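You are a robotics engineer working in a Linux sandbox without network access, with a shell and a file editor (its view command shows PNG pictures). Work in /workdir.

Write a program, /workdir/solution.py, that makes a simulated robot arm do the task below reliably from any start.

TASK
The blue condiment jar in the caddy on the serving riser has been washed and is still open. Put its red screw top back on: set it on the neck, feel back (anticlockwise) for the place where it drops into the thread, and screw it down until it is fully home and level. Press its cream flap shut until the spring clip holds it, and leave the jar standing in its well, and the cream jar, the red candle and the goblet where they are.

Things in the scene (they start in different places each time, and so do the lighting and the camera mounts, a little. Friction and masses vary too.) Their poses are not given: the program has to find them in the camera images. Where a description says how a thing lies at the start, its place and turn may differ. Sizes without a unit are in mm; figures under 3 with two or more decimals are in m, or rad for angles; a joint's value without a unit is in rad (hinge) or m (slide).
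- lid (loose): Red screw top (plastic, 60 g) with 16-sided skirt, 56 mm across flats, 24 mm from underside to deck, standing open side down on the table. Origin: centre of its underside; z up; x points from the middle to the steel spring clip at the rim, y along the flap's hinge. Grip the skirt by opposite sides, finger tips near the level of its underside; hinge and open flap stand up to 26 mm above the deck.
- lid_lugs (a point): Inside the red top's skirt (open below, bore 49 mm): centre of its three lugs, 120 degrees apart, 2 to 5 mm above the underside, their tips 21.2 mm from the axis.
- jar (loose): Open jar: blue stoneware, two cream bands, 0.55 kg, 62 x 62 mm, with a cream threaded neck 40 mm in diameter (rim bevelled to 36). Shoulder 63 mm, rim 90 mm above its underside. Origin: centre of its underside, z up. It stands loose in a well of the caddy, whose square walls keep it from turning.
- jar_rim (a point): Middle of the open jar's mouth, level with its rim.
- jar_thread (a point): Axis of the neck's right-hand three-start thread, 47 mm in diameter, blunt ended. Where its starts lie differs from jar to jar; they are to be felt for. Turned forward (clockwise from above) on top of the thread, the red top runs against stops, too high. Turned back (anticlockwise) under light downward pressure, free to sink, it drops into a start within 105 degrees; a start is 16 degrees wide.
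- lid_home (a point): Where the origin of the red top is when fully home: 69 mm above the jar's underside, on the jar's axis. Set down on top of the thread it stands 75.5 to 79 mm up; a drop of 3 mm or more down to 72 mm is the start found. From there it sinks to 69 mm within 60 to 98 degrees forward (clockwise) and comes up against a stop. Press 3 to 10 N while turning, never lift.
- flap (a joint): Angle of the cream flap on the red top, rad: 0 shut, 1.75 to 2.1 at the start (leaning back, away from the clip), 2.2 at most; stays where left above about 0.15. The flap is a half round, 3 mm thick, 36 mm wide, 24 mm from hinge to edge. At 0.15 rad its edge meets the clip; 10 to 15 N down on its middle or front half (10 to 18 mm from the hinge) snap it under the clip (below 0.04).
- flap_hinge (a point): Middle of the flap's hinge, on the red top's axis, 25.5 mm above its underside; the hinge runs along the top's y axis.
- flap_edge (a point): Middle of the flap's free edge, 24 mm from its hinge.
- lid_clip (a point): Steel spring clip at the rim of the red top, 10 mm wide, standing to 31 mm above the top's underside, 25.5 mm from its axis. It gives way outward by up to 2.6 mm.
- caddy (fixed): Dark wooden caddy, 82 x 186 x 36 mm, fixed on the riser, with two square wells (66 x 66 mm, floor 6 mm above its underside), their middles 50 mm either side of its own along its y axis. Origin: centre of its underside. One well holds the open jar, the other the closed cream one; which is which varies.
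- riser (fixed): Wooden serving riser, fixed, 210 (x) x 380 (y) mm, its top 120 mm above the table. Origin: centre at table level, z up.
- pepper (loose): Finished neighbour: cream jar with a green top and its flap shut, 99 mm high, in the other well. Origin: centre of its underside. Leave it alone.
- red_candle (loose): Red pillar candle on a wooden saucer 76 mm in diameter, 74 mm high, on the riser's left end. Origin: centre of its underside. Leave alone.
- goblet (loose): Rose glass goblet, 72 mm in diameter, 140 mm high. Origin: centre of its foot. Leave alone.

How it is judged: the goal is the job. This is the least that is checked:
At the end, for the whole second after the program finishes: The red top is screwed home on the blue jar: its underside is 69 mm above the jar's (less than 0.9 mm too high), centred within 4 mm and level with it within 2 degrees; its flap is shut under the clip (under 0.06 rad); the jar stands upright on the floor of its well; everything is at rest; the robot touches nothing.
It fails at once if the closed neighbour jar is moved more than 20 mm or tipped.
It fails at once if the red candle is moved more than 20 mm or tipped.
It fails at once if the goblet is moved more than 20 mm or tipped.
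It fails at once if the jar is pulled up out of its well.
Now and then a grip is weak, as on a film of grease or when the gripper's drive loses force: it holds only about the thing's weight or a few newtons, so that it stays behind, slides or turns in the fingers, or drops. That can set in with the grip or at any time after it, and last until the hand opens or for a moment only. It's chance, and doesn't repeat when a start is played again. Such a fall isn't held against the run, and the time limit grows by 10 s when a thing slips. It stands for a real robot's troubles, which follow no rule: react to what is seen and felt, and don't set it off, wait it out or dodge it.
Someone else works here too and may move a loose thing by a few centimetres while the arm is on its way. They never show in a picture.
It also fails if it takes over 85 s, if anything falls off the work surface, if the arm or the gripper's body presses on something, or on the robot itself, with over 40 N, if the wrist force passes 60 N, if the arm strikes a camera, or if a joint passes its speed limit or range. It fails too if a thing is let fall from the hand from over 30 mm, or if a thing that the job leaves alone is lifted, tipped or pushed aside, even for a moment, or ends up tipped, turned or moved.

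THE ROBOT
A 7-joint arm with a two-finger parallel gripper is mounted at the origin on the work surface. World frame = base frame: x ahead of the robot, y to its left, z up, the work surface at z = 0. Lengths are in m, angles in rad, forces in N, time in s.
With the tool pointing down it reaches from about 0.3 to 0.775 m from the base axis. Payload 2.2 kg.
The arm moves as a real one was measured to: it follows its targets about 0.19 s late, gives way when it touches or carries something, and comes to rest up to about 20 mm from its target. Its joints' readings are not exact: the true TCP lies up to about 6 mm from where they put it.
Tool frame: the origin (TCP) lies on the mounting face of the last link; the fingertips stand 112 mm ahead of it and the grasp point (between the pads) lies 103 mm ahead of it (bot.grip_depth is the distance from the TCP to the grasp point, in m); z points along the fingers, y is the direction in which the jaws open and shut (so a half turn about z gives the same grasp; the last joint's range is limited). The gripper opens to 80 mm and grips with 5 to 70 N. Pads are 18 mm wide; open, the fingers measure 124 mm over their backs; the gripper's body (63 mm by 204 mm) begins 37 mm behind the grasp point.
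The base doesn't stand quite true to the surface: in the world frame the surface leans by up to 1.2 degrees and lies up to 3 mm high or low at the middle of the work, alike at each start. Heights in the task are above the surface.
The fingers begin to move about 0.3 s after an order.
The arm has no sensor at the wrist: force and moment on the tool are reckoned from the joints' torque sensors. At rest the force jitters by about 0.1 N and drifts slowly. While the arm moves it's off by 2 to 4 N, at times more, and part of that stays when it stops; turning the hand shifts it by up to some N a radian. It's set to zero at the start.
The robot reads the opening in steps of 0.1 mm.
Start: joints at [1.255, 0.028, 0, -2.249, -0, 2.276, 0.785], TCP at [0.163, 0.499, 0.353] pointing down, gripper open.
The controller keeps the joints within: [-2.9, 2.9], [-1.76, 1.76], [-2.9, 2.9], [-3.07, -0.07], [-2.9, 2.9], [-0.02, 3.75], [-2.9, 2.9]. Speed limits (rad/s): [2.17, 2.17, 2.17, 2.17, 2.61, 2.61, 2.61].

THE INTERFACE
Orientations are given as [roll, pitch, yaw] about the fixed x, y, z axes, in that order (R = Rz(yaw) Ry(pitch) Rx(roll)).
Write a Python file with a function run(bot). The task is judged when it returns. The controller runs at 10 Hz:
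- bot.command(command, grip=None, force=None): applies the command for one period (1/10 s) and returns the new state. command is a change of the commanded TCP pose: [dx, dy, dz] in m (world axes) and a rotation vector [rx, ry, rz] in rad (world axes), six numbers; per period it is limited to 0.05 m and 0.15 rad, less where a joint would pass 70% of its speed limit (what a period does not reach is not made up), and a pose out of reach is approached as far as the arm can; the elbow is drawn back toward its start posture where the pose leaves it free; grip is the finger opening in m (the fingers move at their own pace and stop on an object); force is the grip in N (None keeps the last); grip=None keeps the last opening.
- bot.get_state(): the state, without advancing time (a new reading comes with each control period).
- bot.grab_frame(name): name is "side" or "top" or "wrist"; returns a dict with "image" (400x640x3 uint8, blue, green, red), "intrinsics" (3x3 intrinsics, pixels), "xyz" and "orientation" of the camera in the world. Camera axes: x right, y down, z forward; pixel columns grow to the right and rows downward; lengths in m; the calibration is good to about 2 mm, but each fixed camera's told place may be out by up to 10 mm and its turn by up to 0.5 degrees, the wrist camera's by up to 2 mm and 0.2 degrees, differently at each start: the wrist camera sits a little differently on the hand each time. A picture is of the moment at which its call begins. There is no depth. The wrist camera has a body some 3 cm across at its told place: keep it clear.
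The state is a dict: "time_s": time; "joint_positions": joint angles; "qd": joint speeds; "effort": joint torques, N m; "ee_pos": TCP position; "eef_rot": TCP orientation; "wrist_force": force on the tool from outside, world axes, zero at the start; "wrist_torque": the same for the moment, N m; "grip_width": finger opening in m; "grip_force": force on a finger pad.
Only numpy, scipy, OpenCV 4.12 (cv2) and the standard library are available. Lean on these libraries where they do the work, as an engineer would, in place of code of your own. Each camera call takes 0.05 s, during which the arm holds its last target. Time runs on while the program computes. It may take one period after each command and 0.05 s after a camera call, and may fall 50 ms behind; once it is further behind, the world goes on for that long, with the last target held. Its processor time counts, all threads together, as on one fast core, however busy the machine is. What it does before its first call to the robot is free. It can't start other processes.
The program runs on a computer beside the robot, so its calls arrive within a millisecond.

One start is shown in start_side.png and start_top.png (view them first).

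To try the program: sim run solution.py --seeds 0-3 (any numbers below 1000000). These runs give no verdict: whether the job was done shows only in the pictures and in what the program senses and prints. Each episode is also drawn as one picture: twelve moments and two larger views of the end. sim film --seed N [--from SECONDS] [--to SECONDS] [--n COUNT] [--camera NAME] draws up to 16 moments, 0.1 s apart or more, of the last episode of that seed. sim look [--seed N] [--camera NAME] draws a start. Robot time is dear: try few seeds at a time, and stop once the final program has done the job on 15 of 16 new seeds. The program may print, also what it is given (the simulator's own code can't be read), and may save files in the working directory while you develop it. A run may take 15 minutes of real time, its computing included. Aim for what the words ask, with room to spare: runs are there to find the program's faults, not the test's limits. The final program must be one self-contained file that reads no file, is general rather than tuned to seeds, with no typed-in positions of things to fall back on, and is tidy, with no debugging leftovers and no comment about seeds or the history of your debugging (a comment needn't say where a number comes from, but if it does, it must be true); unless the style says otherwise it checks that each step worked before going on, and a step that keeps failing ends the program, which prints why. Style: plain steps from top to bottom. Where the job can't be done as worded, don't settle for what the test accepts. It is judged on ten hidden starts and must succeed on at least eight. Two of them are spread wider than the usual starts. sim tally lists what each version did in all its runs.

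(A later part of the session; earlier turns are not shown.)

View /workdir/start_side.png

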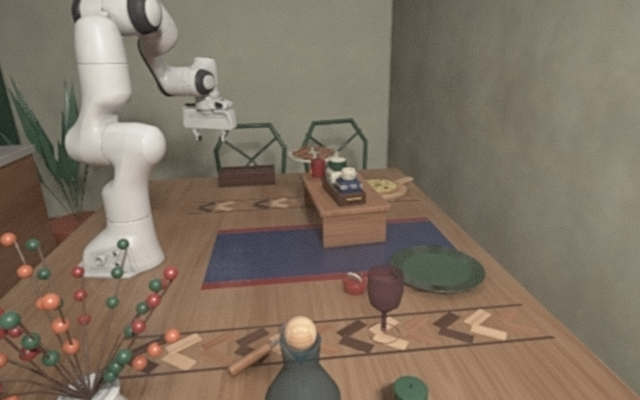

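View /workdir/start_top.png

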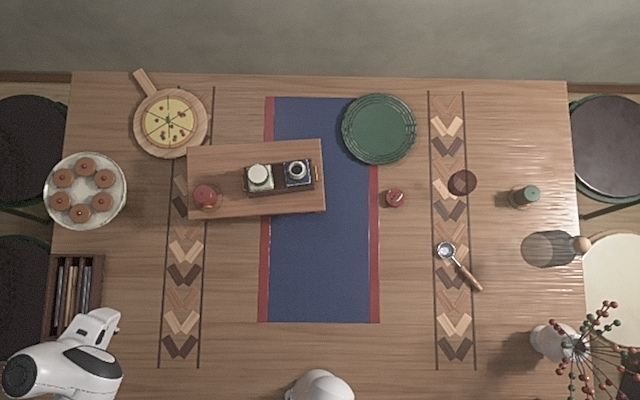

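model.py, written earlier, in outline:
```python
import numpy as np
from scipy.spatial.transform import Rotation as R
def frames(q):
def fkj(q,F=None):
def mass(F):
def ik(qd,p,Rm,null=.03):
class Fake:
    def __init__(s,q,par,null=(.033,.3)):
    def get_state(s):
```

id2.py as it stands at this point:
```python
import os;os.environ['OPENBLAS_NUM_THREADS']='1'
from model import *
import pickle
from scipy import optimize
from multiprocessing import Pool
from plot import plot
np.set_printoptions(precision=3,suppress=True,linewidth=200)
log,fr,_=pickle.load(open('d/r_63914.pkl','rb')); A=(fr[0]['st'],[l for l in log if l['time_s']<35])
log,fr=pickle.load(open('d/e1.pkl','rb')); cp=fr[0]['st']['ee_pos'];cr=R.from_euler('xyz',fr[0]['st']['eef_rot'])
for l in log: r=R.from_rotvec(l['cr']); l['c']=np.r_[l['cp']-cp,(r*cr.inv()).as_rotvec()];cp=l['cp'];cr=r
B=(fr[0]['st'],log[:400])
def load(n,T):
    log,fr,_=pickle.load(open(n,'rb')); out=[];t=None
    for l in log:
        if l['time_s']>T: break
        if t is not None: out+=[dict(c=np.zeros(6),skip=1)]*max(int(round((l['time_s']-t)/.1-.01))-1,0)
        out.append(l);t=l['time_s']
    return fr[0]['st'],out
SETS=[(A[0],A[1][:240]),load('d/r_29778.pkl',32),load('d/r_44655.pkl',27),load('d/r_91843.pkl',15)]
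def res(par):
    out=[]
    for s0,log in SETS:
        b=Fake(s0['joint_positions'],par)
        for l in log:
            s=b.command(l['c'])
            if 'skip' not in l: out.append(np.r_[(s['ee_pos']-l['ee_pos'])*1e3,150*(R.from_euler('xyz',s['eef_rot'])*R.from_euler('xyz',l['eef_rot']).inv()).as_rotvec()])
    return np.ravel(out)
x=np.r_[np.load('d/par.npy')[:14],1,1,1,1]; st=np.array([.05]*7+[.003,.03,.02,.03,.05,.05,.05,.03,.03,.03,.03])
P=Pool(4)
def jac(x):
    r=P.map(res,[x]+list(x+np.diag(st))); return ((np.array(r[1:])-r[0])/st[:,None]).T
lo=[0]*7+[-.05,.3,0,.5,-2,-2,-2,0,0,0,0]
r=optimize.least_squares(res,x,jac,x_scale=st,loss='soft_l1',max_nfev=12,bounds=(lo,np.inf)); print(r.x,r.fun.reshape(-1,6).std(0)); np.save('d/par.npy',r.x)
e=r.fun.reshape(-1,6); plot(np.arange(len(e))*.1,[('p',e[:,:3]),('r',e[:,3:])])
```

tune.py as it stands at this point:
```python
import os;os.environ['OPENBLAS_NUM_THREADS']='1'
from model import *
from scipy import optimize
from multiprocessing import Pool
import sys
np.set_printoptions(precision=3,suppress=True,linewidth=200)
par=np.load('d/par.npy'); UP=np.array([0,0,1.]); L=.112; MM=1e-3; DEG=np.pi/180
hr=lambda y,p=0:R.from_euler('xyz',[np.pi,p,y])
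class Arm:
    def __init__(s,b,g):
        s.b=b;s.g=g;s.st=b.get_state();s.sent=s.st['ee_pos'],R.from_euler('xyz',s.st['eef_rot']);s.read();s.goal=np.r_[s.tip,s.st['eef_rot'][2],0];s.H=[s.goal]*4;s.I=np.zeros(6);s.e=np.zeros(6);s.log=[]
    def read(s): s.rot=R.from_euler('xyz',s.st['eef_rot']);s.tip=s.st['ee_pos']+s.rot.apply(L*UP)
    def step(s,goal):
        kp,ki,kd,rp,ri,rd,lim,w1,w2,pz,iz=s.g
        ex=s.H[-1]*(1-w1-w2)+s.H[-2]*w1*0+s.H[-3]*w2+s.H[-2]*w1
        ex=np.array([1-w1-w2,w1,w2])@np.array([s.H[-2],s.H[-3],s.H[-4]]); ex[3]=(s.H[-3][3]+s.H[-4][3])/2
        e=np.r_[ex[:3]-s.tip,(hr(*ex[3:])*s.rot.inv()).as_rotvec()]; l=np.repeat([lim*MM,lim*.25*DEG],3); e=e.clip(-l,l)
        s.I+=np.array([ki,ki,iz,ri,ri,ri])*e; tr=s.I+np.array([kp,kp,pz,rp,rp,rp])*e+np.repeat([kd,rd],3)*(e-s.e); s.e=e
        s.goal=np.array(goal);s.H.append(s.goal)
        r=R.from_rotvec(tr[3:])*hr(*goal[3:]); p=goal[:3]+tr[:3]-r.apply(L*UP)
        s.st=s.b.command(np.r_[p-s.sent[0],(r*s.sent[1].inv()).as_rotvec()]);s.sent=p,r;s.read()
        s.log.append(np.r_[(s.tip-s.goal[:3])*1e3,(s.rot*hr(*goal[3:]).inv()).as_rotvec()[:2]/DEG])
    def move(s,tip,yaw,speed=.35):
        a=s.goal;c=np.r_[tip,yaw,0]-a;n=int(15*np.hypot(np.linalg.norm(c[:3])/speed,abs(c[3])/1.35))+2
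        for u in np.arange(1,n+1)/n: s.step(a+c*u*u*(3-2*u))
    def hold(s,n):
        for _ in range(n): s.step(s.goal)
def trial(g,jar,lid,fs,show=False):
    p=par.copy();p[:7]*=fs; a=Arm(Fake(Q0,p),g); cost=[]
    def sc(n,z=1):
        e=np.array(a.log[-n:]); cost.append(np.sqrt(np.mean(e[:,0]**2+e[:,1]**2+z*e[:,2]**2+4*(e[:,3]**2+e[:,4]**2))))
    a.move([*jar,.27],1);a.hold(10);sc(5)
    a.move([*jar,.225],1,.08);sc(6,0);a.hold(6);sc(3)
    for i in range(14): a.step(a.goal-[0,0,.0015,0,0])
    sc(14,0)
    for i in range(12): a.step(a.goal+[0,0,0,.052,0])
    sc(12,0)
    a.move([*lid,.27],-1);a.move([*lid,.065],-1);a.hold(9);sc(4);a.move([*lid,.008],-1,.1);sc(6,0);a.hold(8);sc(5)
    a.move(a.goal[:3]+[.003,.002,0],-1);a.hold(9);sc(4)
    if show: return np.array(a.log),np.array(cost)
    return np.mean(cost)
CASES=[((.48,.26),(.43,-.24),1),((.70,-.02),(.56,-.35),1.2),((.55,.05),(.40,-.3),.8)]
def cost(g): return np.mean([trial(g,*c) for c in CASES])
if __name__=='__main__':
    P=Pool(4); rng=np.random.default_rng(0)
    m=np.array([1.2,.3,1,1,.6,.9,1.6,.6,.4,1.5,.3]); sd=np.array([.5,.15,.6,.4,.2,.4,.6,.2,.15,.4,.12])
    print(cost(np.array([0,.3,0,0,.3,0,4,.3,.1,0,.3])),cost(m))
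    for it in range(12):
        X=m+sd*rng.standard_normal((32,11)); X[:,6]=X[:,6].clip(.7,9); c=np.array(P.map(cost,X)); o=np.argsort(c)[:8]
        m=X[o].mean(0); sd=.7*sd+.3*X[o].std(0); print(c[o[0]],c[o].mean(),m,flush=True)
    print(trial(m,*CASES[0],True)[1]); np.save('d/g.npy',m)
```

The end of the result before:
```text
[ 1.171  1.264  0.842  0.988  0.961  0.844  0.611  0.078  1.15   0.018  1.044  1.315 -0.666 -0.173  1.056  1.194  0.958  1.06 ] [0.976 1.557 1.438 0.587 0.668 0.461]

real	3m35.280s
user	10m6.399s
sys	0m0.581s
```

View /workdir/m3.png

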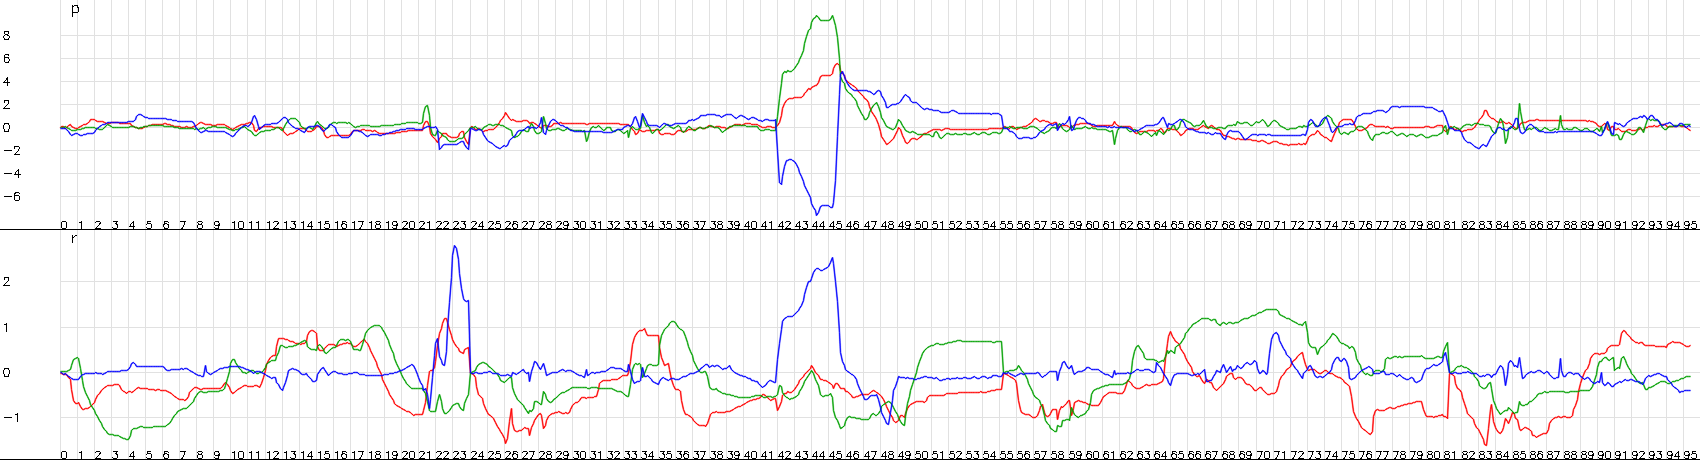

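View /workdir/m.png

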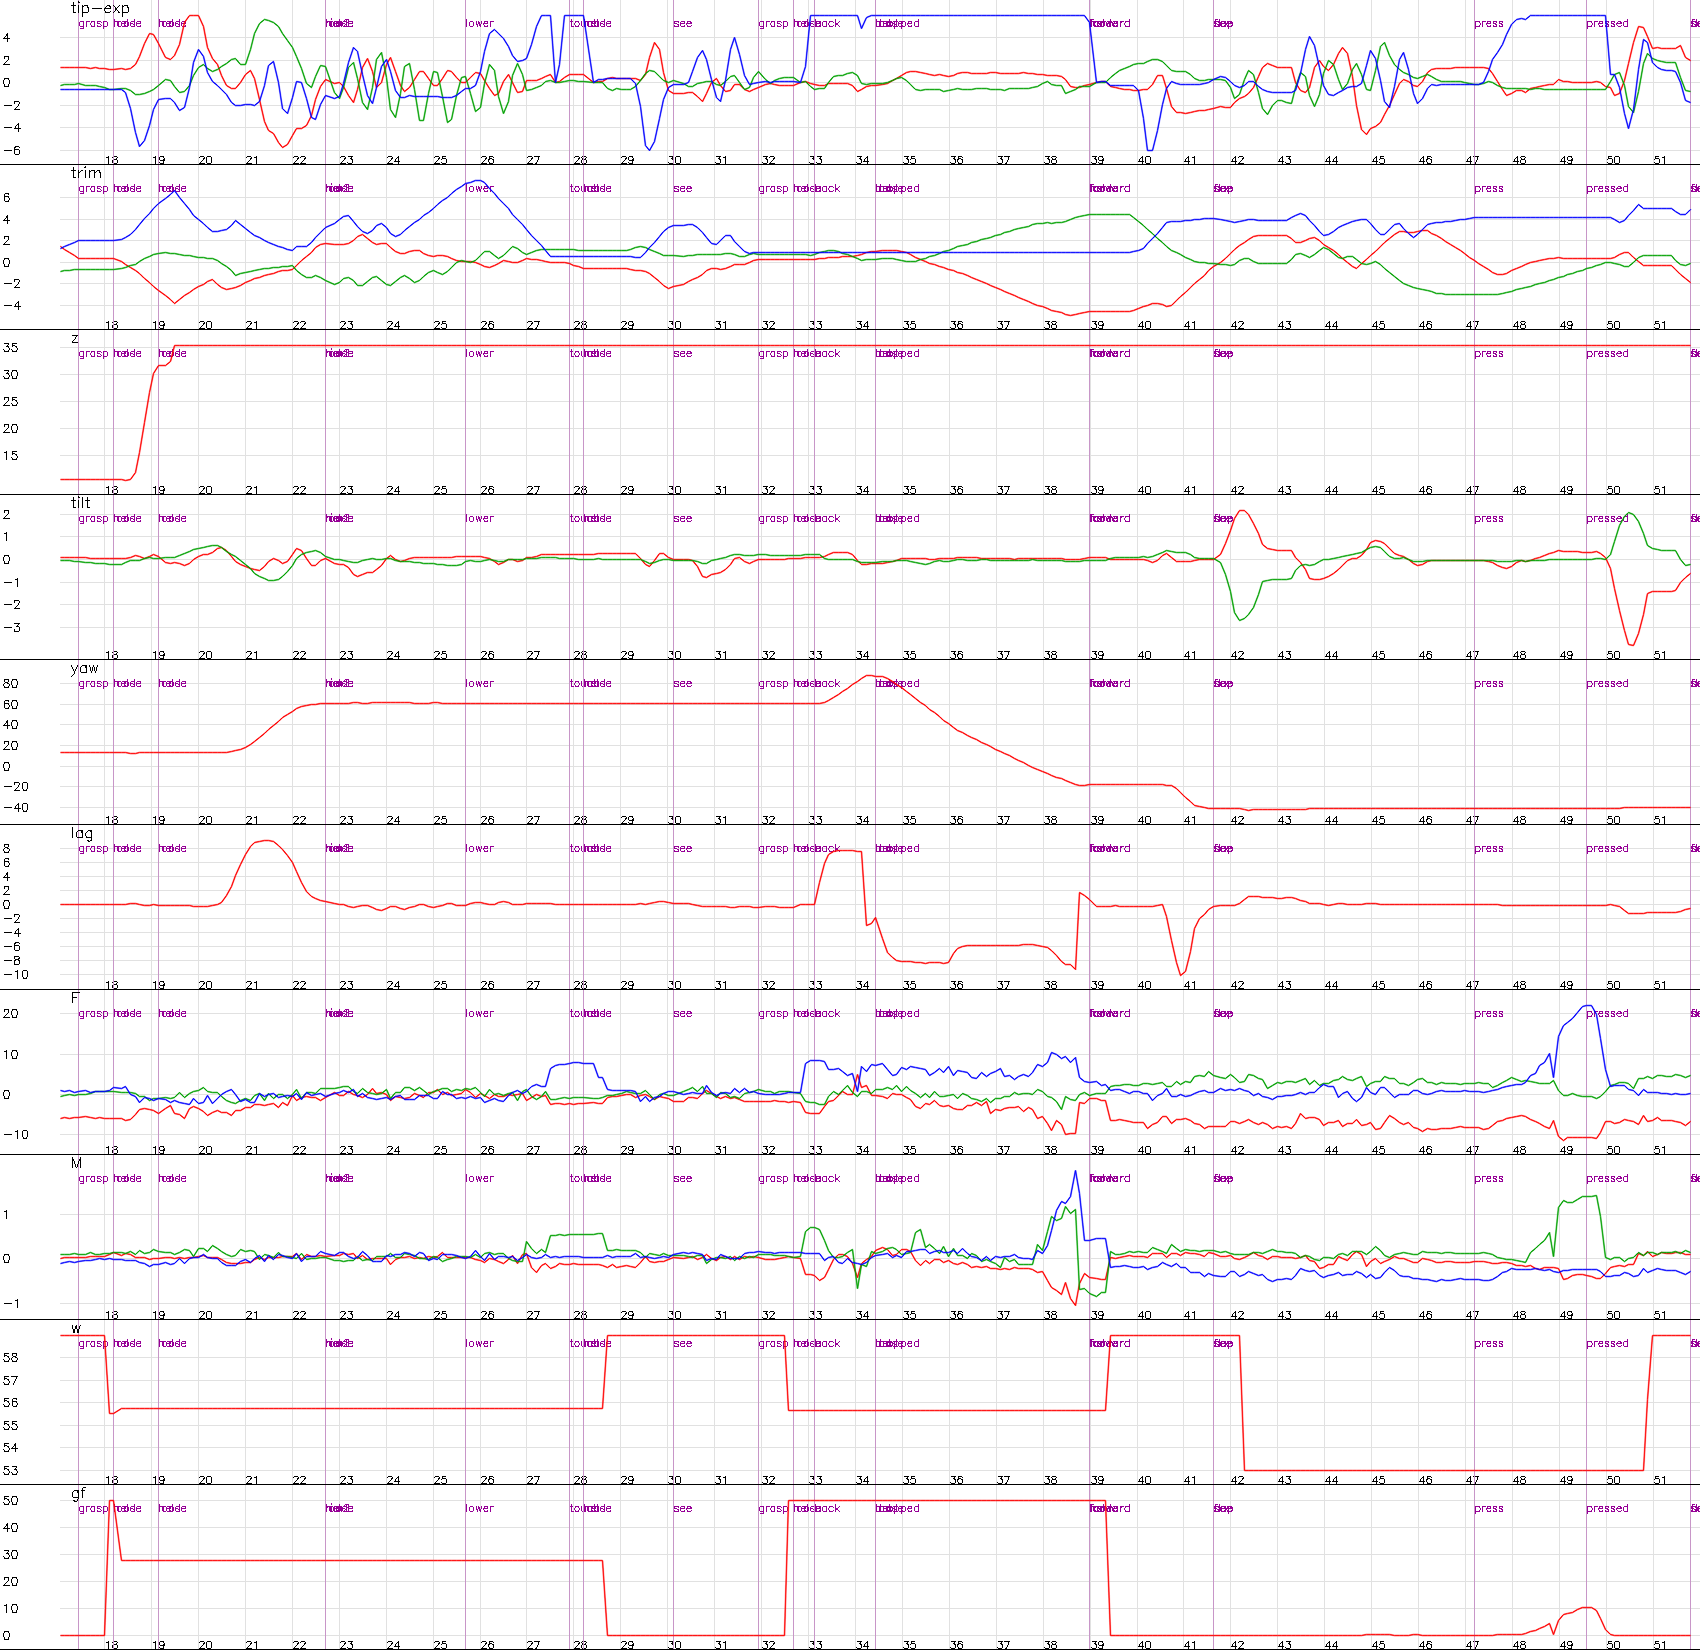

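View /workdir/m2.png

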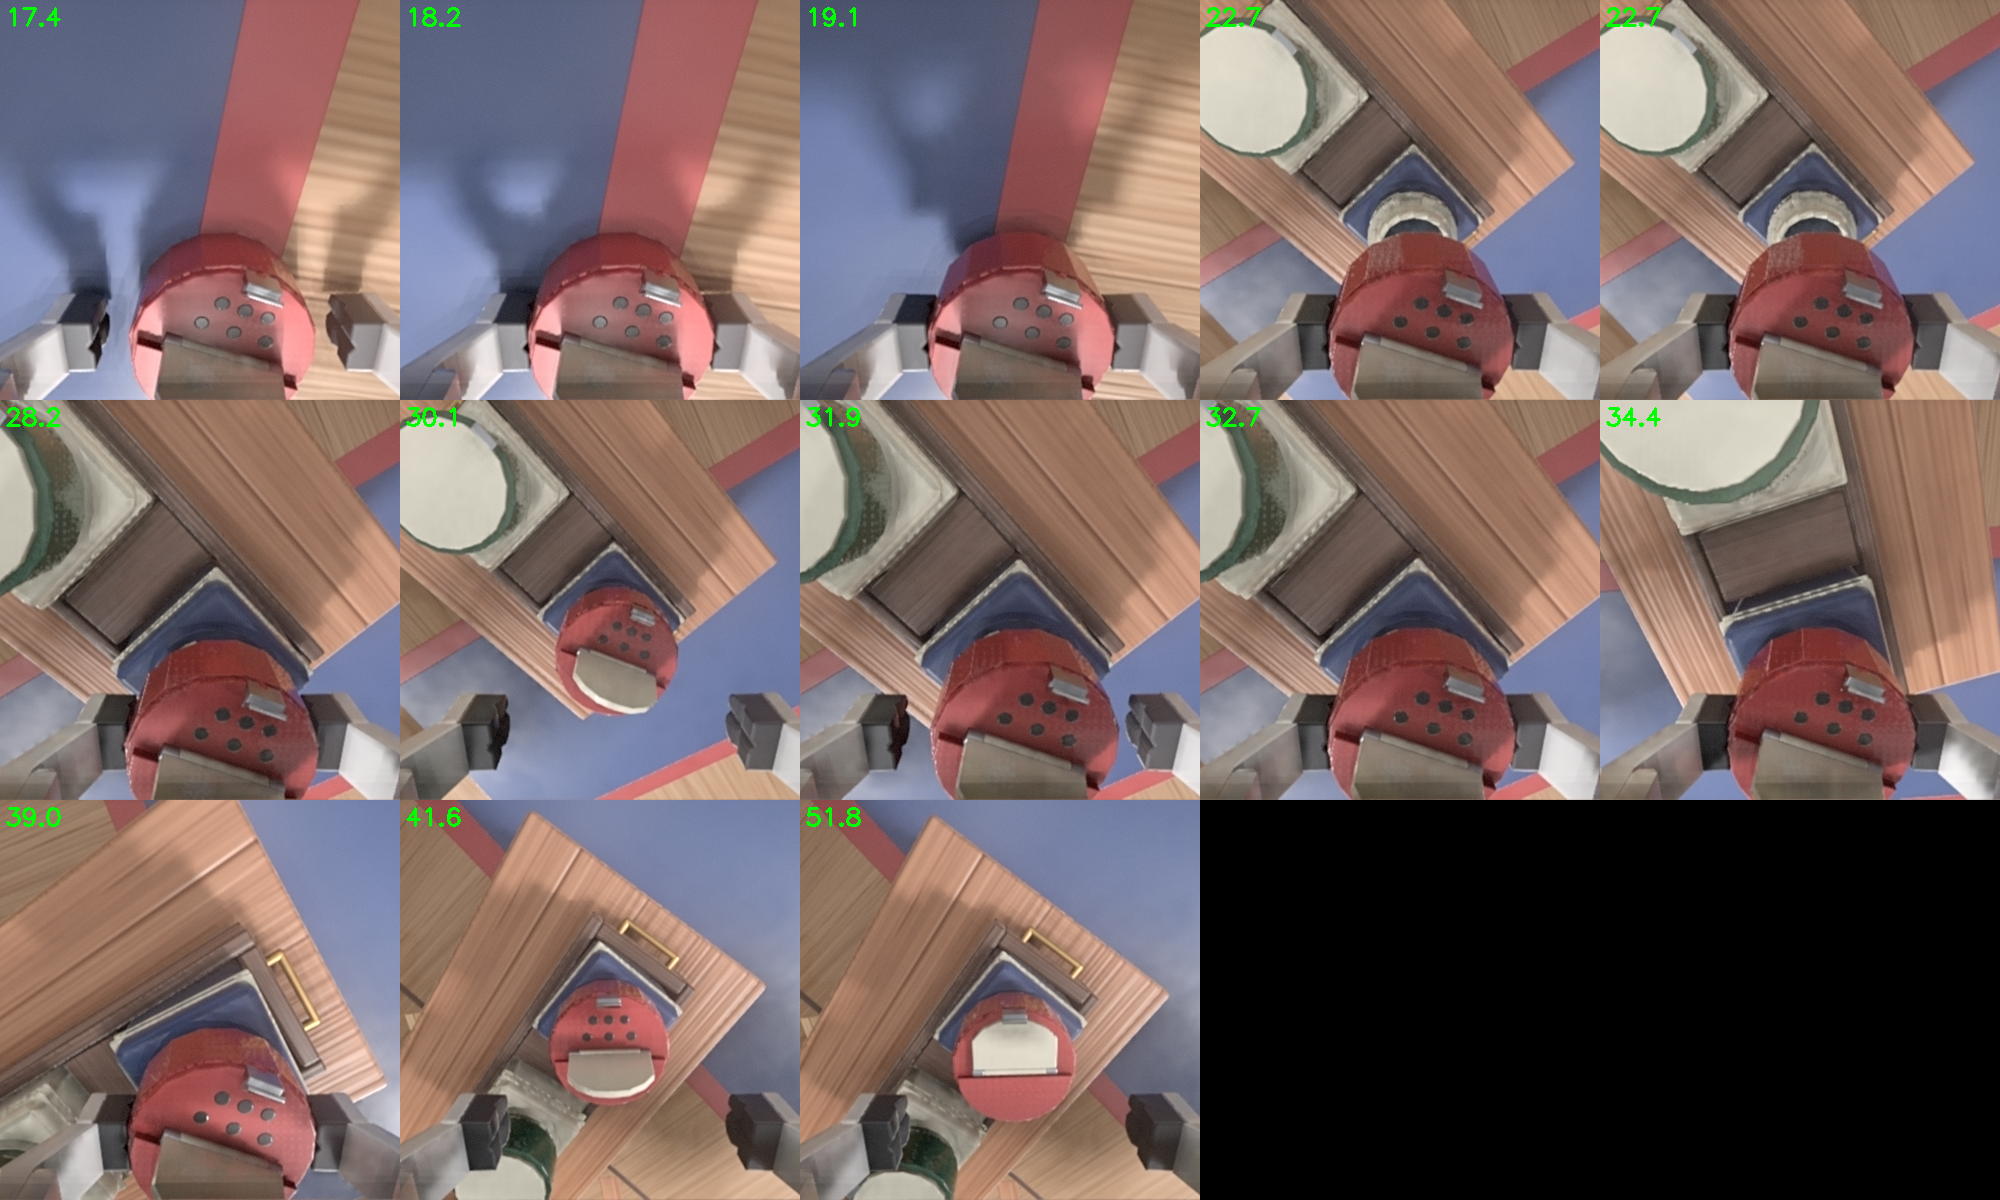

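```bash
cd /workdir; cat > w1.py <<'E'
from model import *
import pickle
np.set_printoptions(precision=1,suppress=True,linewidth=200)
for n,ts,c,r,top in (('d/r_91843.pkl',(15.3,15.6,17,22.5),(.502,.015),.019,.218),('d/r_29778.pkl',np.arange(17.8,22.4,.3),None,.029,.2275)):
    log,fr,_=pickle.load(open(n,'rb'))
    if c is None:
        import body; v=body.View(fr[0]); j,nb=body.find_jars(v); c=(nb-j)[:2]+[.5537,-.0343]; print(j,nb,c*1e3)
    for t in ts:
        l=min(log,key=lambda l:abs(l['time_s']-t)); F=frames(l['joint_positions']); W=F[5,:3,3]; n6=F[5,:3,2]; n6=n6*np.sign(n6[1])
        d=lambda p:np.hypot(max(np.linalg.norm(p[:2]-c)-r,0),max(p[2]-top,0))*1e3
        a=np.linspace(0,6.28,90); P=np.c_[c[0]+r*np.cos(a),c[1]+r*np.sin(a),np.full(90,top)]; ax=(P-W)@n6; rad=np.linalg.norm(P-W-ax[:,None]*n6,axis=1); k=np.hypot(np.maximum(ax-.08,0),rad).argmin()
        print(round(t,1),'tip',l['tip']*1e3,'err',(l['tip']-l['exp'][:3])*1e3,'W',W*1e3,n6*10,'q3 %.2f q6 %.2f'%tuple(l['joint_positions'][[2,5]]),np.array([d(W+s*n6) for s in (.06,.08,.1)]),'nearest ax,rad',np.array([ax[k],rad[k]])*1e3)
E
python3 w1.py
python3 - <<'E'
s=open('tune.py').read()
s=s.replace("s.I+=np.array([ki,ki,iz,ri,ri,ri])*e;","s.I=s.I+np.array([ki,ki,iz,ri,ri,ri])*e if np.linalg.norm(goal[:3]-ex[:3])<.05 else .9*s.I;")
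s=s.replace("m=np.array([1.2,.3,1,1,.6,.9,1.6,.6,.4,1.5,.3]); sd=np.array([.5,.15,.6,.4,.2,.4,.6,.2,.15,.4,.12])","m=np.array([.5,.25,.4,.5,.45,.4,2.2,.5,.35,.7,.25]); sd=np.array([.3,.1,.4,.3,.15,.3,.6,.15,.12,.3,.1])")
s=s.replace("cost(np.array([0,.3,0,0,.3,0,4,.3,.1,0,.3]))","cost(np.load('d/g.npy'))").replace("((.55,.05),(.40,-.3),.8)]","((.55,-.03),(.40,-.3),.8),((.53,.15),(.55,-.2),.9)]")
open('tune.py','w').write(s)
E
time python3 tune.py
```

```text
15.3 tip [ 524.1 -112.2   57. ] err [-1.9  0.8  0.7] W [437.2 -87.8 276.6] [ 2.1  9.8 -0.1] q3 -0.04 q6 2.69 [76.2 67.6 63. ] nearest ax,rad [102.8  63.7]
15.6 tip [ 525.  -114.3   40.4] err [-1.3 -1.9  5.7] W [437.9 -88.9 259.9] [ 2.1  9.8 -0.1] q3 -0.03 q6 2.72 [64.6 53.9 47.8] nearest ax,rad [102.7  49. ]
17 tip [ 526.2 -113.8   40. ] err [-0.6 -2.  29.4] W [438.1 -88.7 259.2] [ 2.1  9.8 -0.1] q3 -0.03 q6 2.72 [63.9 53.3 47.2] nearest ax,rad [102.3  48.5]
22.5 tip [ 525.  -116.4   37.7] err [-1.9 -3.8 27. ] W [437.6 -91.5 257.2] [ 2.   9.8 -0.1] q3 -0.02 q6 2.73 [64.5 53.2 46.2] nearest ax,rad [105.   46.9]
[ 0.5 -0.   0.2] [ 0.5 -0.1  0.2] [ 556.7 -133.3]
17.8 tip [ 553.  -313.3   71.5] err [-0.4  0.   0.3] W [ 476.6 -264.7  290.9] [ 4.8  8.8 -0.2] q3 -0.02 q6 2.49 [90.2 76.8 66.8] nearest ax,rad [125.9  61.6]
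18.1 tip [ 552.3 -312.6   63.7] err [-1.2  0.7  1.5] W [ 476.1 -264.3  283.4] [ 4.8  8.8 -0.1] q3 -0.02 q6 2.50 [85.1 70.9 60. ] nearest ax,rad [125.6  54.3]
18.4 tip [ 551.3 -312.1   39.3] err [-2.2  1.  -1.9] W [ 475.3 -263.3  259.1] [ 4.8  8.8 -0.1] q3 -0.02 q6 2.54 [71.5 54.1 39.2] nearest ax,rad [124.8  30.4]
18.7 tip [ 552.8 -315.5   27.6] err [-0.7 -2.5  8. ] W [ 475.8 -265.8  247. ] [ 4.9  8.7 -0.1] q3 -0.02 q6 2.56 [68.9 50.  32.2] nearest ax,rad [126.5  18.2]
19.0 tip [ 551.1 -314.8   10.1] err [-2.5 -1.8  1.2] W [ 475.3 -265.4  230.1] [ 4.9  8.7 -0.1] q3 -0.02 q6 2.58 [66.3 46.4 26.5] nearest ax,rad [126.2   3.8]
19.3 tip [ 553.4 -315.3    9.7] err [-0.1 -2.3  1.2] W [ 476.  -265.2  228.9] [ 4.9  8.7 -0.1] q3 -0.02 q6 2.59 [65.8 45.8 25.9] nearest ax,rad [125.7   3.2]
19.6 tip [ 553.4 -315.2    9.6] err [-0.1 -2.3  1.1] W [ 476.  -265.2  228.9] [ 4.9  8.7 -0.1] q3 -0.02 q6 2.59 [65.7 45.8 25.9] nearest ax,rad [125.7   3.2]
19.9 tip [ 553.5 -315.1    9.6] err [-0.1 -2.1  1.1] W [ 476.  -265.1  228.9] [ 4.9  8.7 -0.1] q3 -0.02 q6 2.59 [65.6 45.7 25.8] nearest ax,rad [125.6   3.3]
20.2 tip [ 553.5 -314.9    9.6] err [-0.  -2.   1.1] W [ 476.1 -265.   228.9] [ 4.9  8.7 -0.1] q3 -0.02 q6 2.59 [65.5 45.5 25.6] nearest ax,rad [125.4   3.3]
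20.5 tip [ 554.  -314.4    9.6] err [ 0.5 -1.5  1.1] W [ 476.5 -264.5  228.9] [ 4.8  8.7 -0.1] q3 -0.02 q6 2.59 [64.9 45.  25.1] nearest ax,rad [124.8   3.3]
20.8 tip [ 553.6 -314.2    9.5] err [ 0.  -1.3  1. ] W [ 476.7 -264.6  229. ] [ 4.8  8.8 -0.1] q3 -0.02 q6 2.58 [64.8 44.9 25. ] nearest ax,rad [124.8   3.4]
21.1 tip [ 553.7 -314.3    9.6] err [ 0.2 -1.3  1.1] W [ 476.9 -264.6  229.2] [ 4.8  8.8 -0.1] q3 -0.02 q6 2.58 [64.8 44.8 25. ] nearest ax,rad [124.7   3.3]
21.4 tip [ 553.7 -314.3    9.6] err [ 0.2 -1.4  1.1] W [ 476.9 -264.6  229.2] [ 4.8  8.8 -0.1] q3 -0.02 q6 2.58 [64.8 44.8 25. ] nearest ax,rad [124.7   3.3]
21.7 tip [ 553.7 -314.3    9.6] err [ 0.2 -1.3  1.1] W [ 476.9 -264.6  229.1] [ 4.8  8.8 -0.1] q3 -0.02 q6 2.58 [64.8 44.8 25. ] nearest ax,rad [124.7   3.3]
22.0 tip [ 553.9 -314.2    9.9] err [ 0.3 -1.2 -3.8] W [ 477.4 -264.6  229.5] [ 4.8  8.8 -0.1] q3 -0.02 q6 2.58 [64.5 44.6 24.7] nearest ax,rad [124.5   3.2]
22.3 tip [ 556.7 -312.4   14. ] err [  3.2   0.5 -13.9] W [ 479.8 -263.1  233.5] [ 4.7  8.8 -0.1] q3 -0.02 q6 2.57 [62.2 42.3 22.6] nearest ax,rad [121.9   6.3]
2.2274043909258374 1.4444308590725579
1.4976201343346762 1.6452526175159161 [0.428 0.273 0.36  0.578 0.419 0.329 2.344 0.627 0.317 0.725 0.221]
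1.485621437670331 1.587160275907916 [0.438 0.233 0.373 0.573 0.403 0.457 2.35  0.623 0.349 0.743 0.254]
1.3849428892193651 1.4504516950057158 [0.389 0.22  0.381 0.53  0.431 0.499 2.632 0.585 0.309 0.759 0.231]
1.435655894294646 1.4819878258032078 [0.48  0.213 0.306 0.609 0.442 0.577 2.611 0.534 0.339 0.67  0.257]
1.3167976793622431 1.4253222250659983 [0.5   0.2   0.343 0.583 0.433 0.726 2.679 0.567 0.307 0.73  0.241]
1.3271113533704912 1.420957718695484 [0.535 0.185 0.461 0.623 0.431 0.71  2.642 0.608 0.279 0.747 0.255]
1.3156864531617292 1.4051276715964596 [0.446 0.213 0.412 0.647 0.487 0.586 2.506 0.609 0.257 0.795 0.274]
1.3186862014283875 1.3530154489709392 [0.415 0.214 0.41  0.701 0.502 0.664 2.596 0.696 0.239 0.718 0.243]
1.250644803630552 1.34752801813178 [0.439 0.212 0.449 0.751 0.472 0.653 2.719 0.628 0.253 0.827 0.244]
1.2640004903118505 1.331381980694767 [0.465 0.221 0.506 0.706 0.47  0.603 2.891 0.679 0.26  0.719 0.237]
1.2392963380927366 1.2837388937506446 [0.454 0.214 0.496 0.677 0.465 0.674 2.873 0.634 0.265 0.714 0.255]
1.266544119424998 1.2985952009781165 [0.444 0.211 0.436 0.698 0.433 0.67  2.838 0.604 0.256 0.682 0.274]
[0.857 1.603 0.69  0.668 0.703 1.139 2.588 0.572 1.293]

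real	5m4.714s
user	18m41.698s
sys	0m0.291s
```

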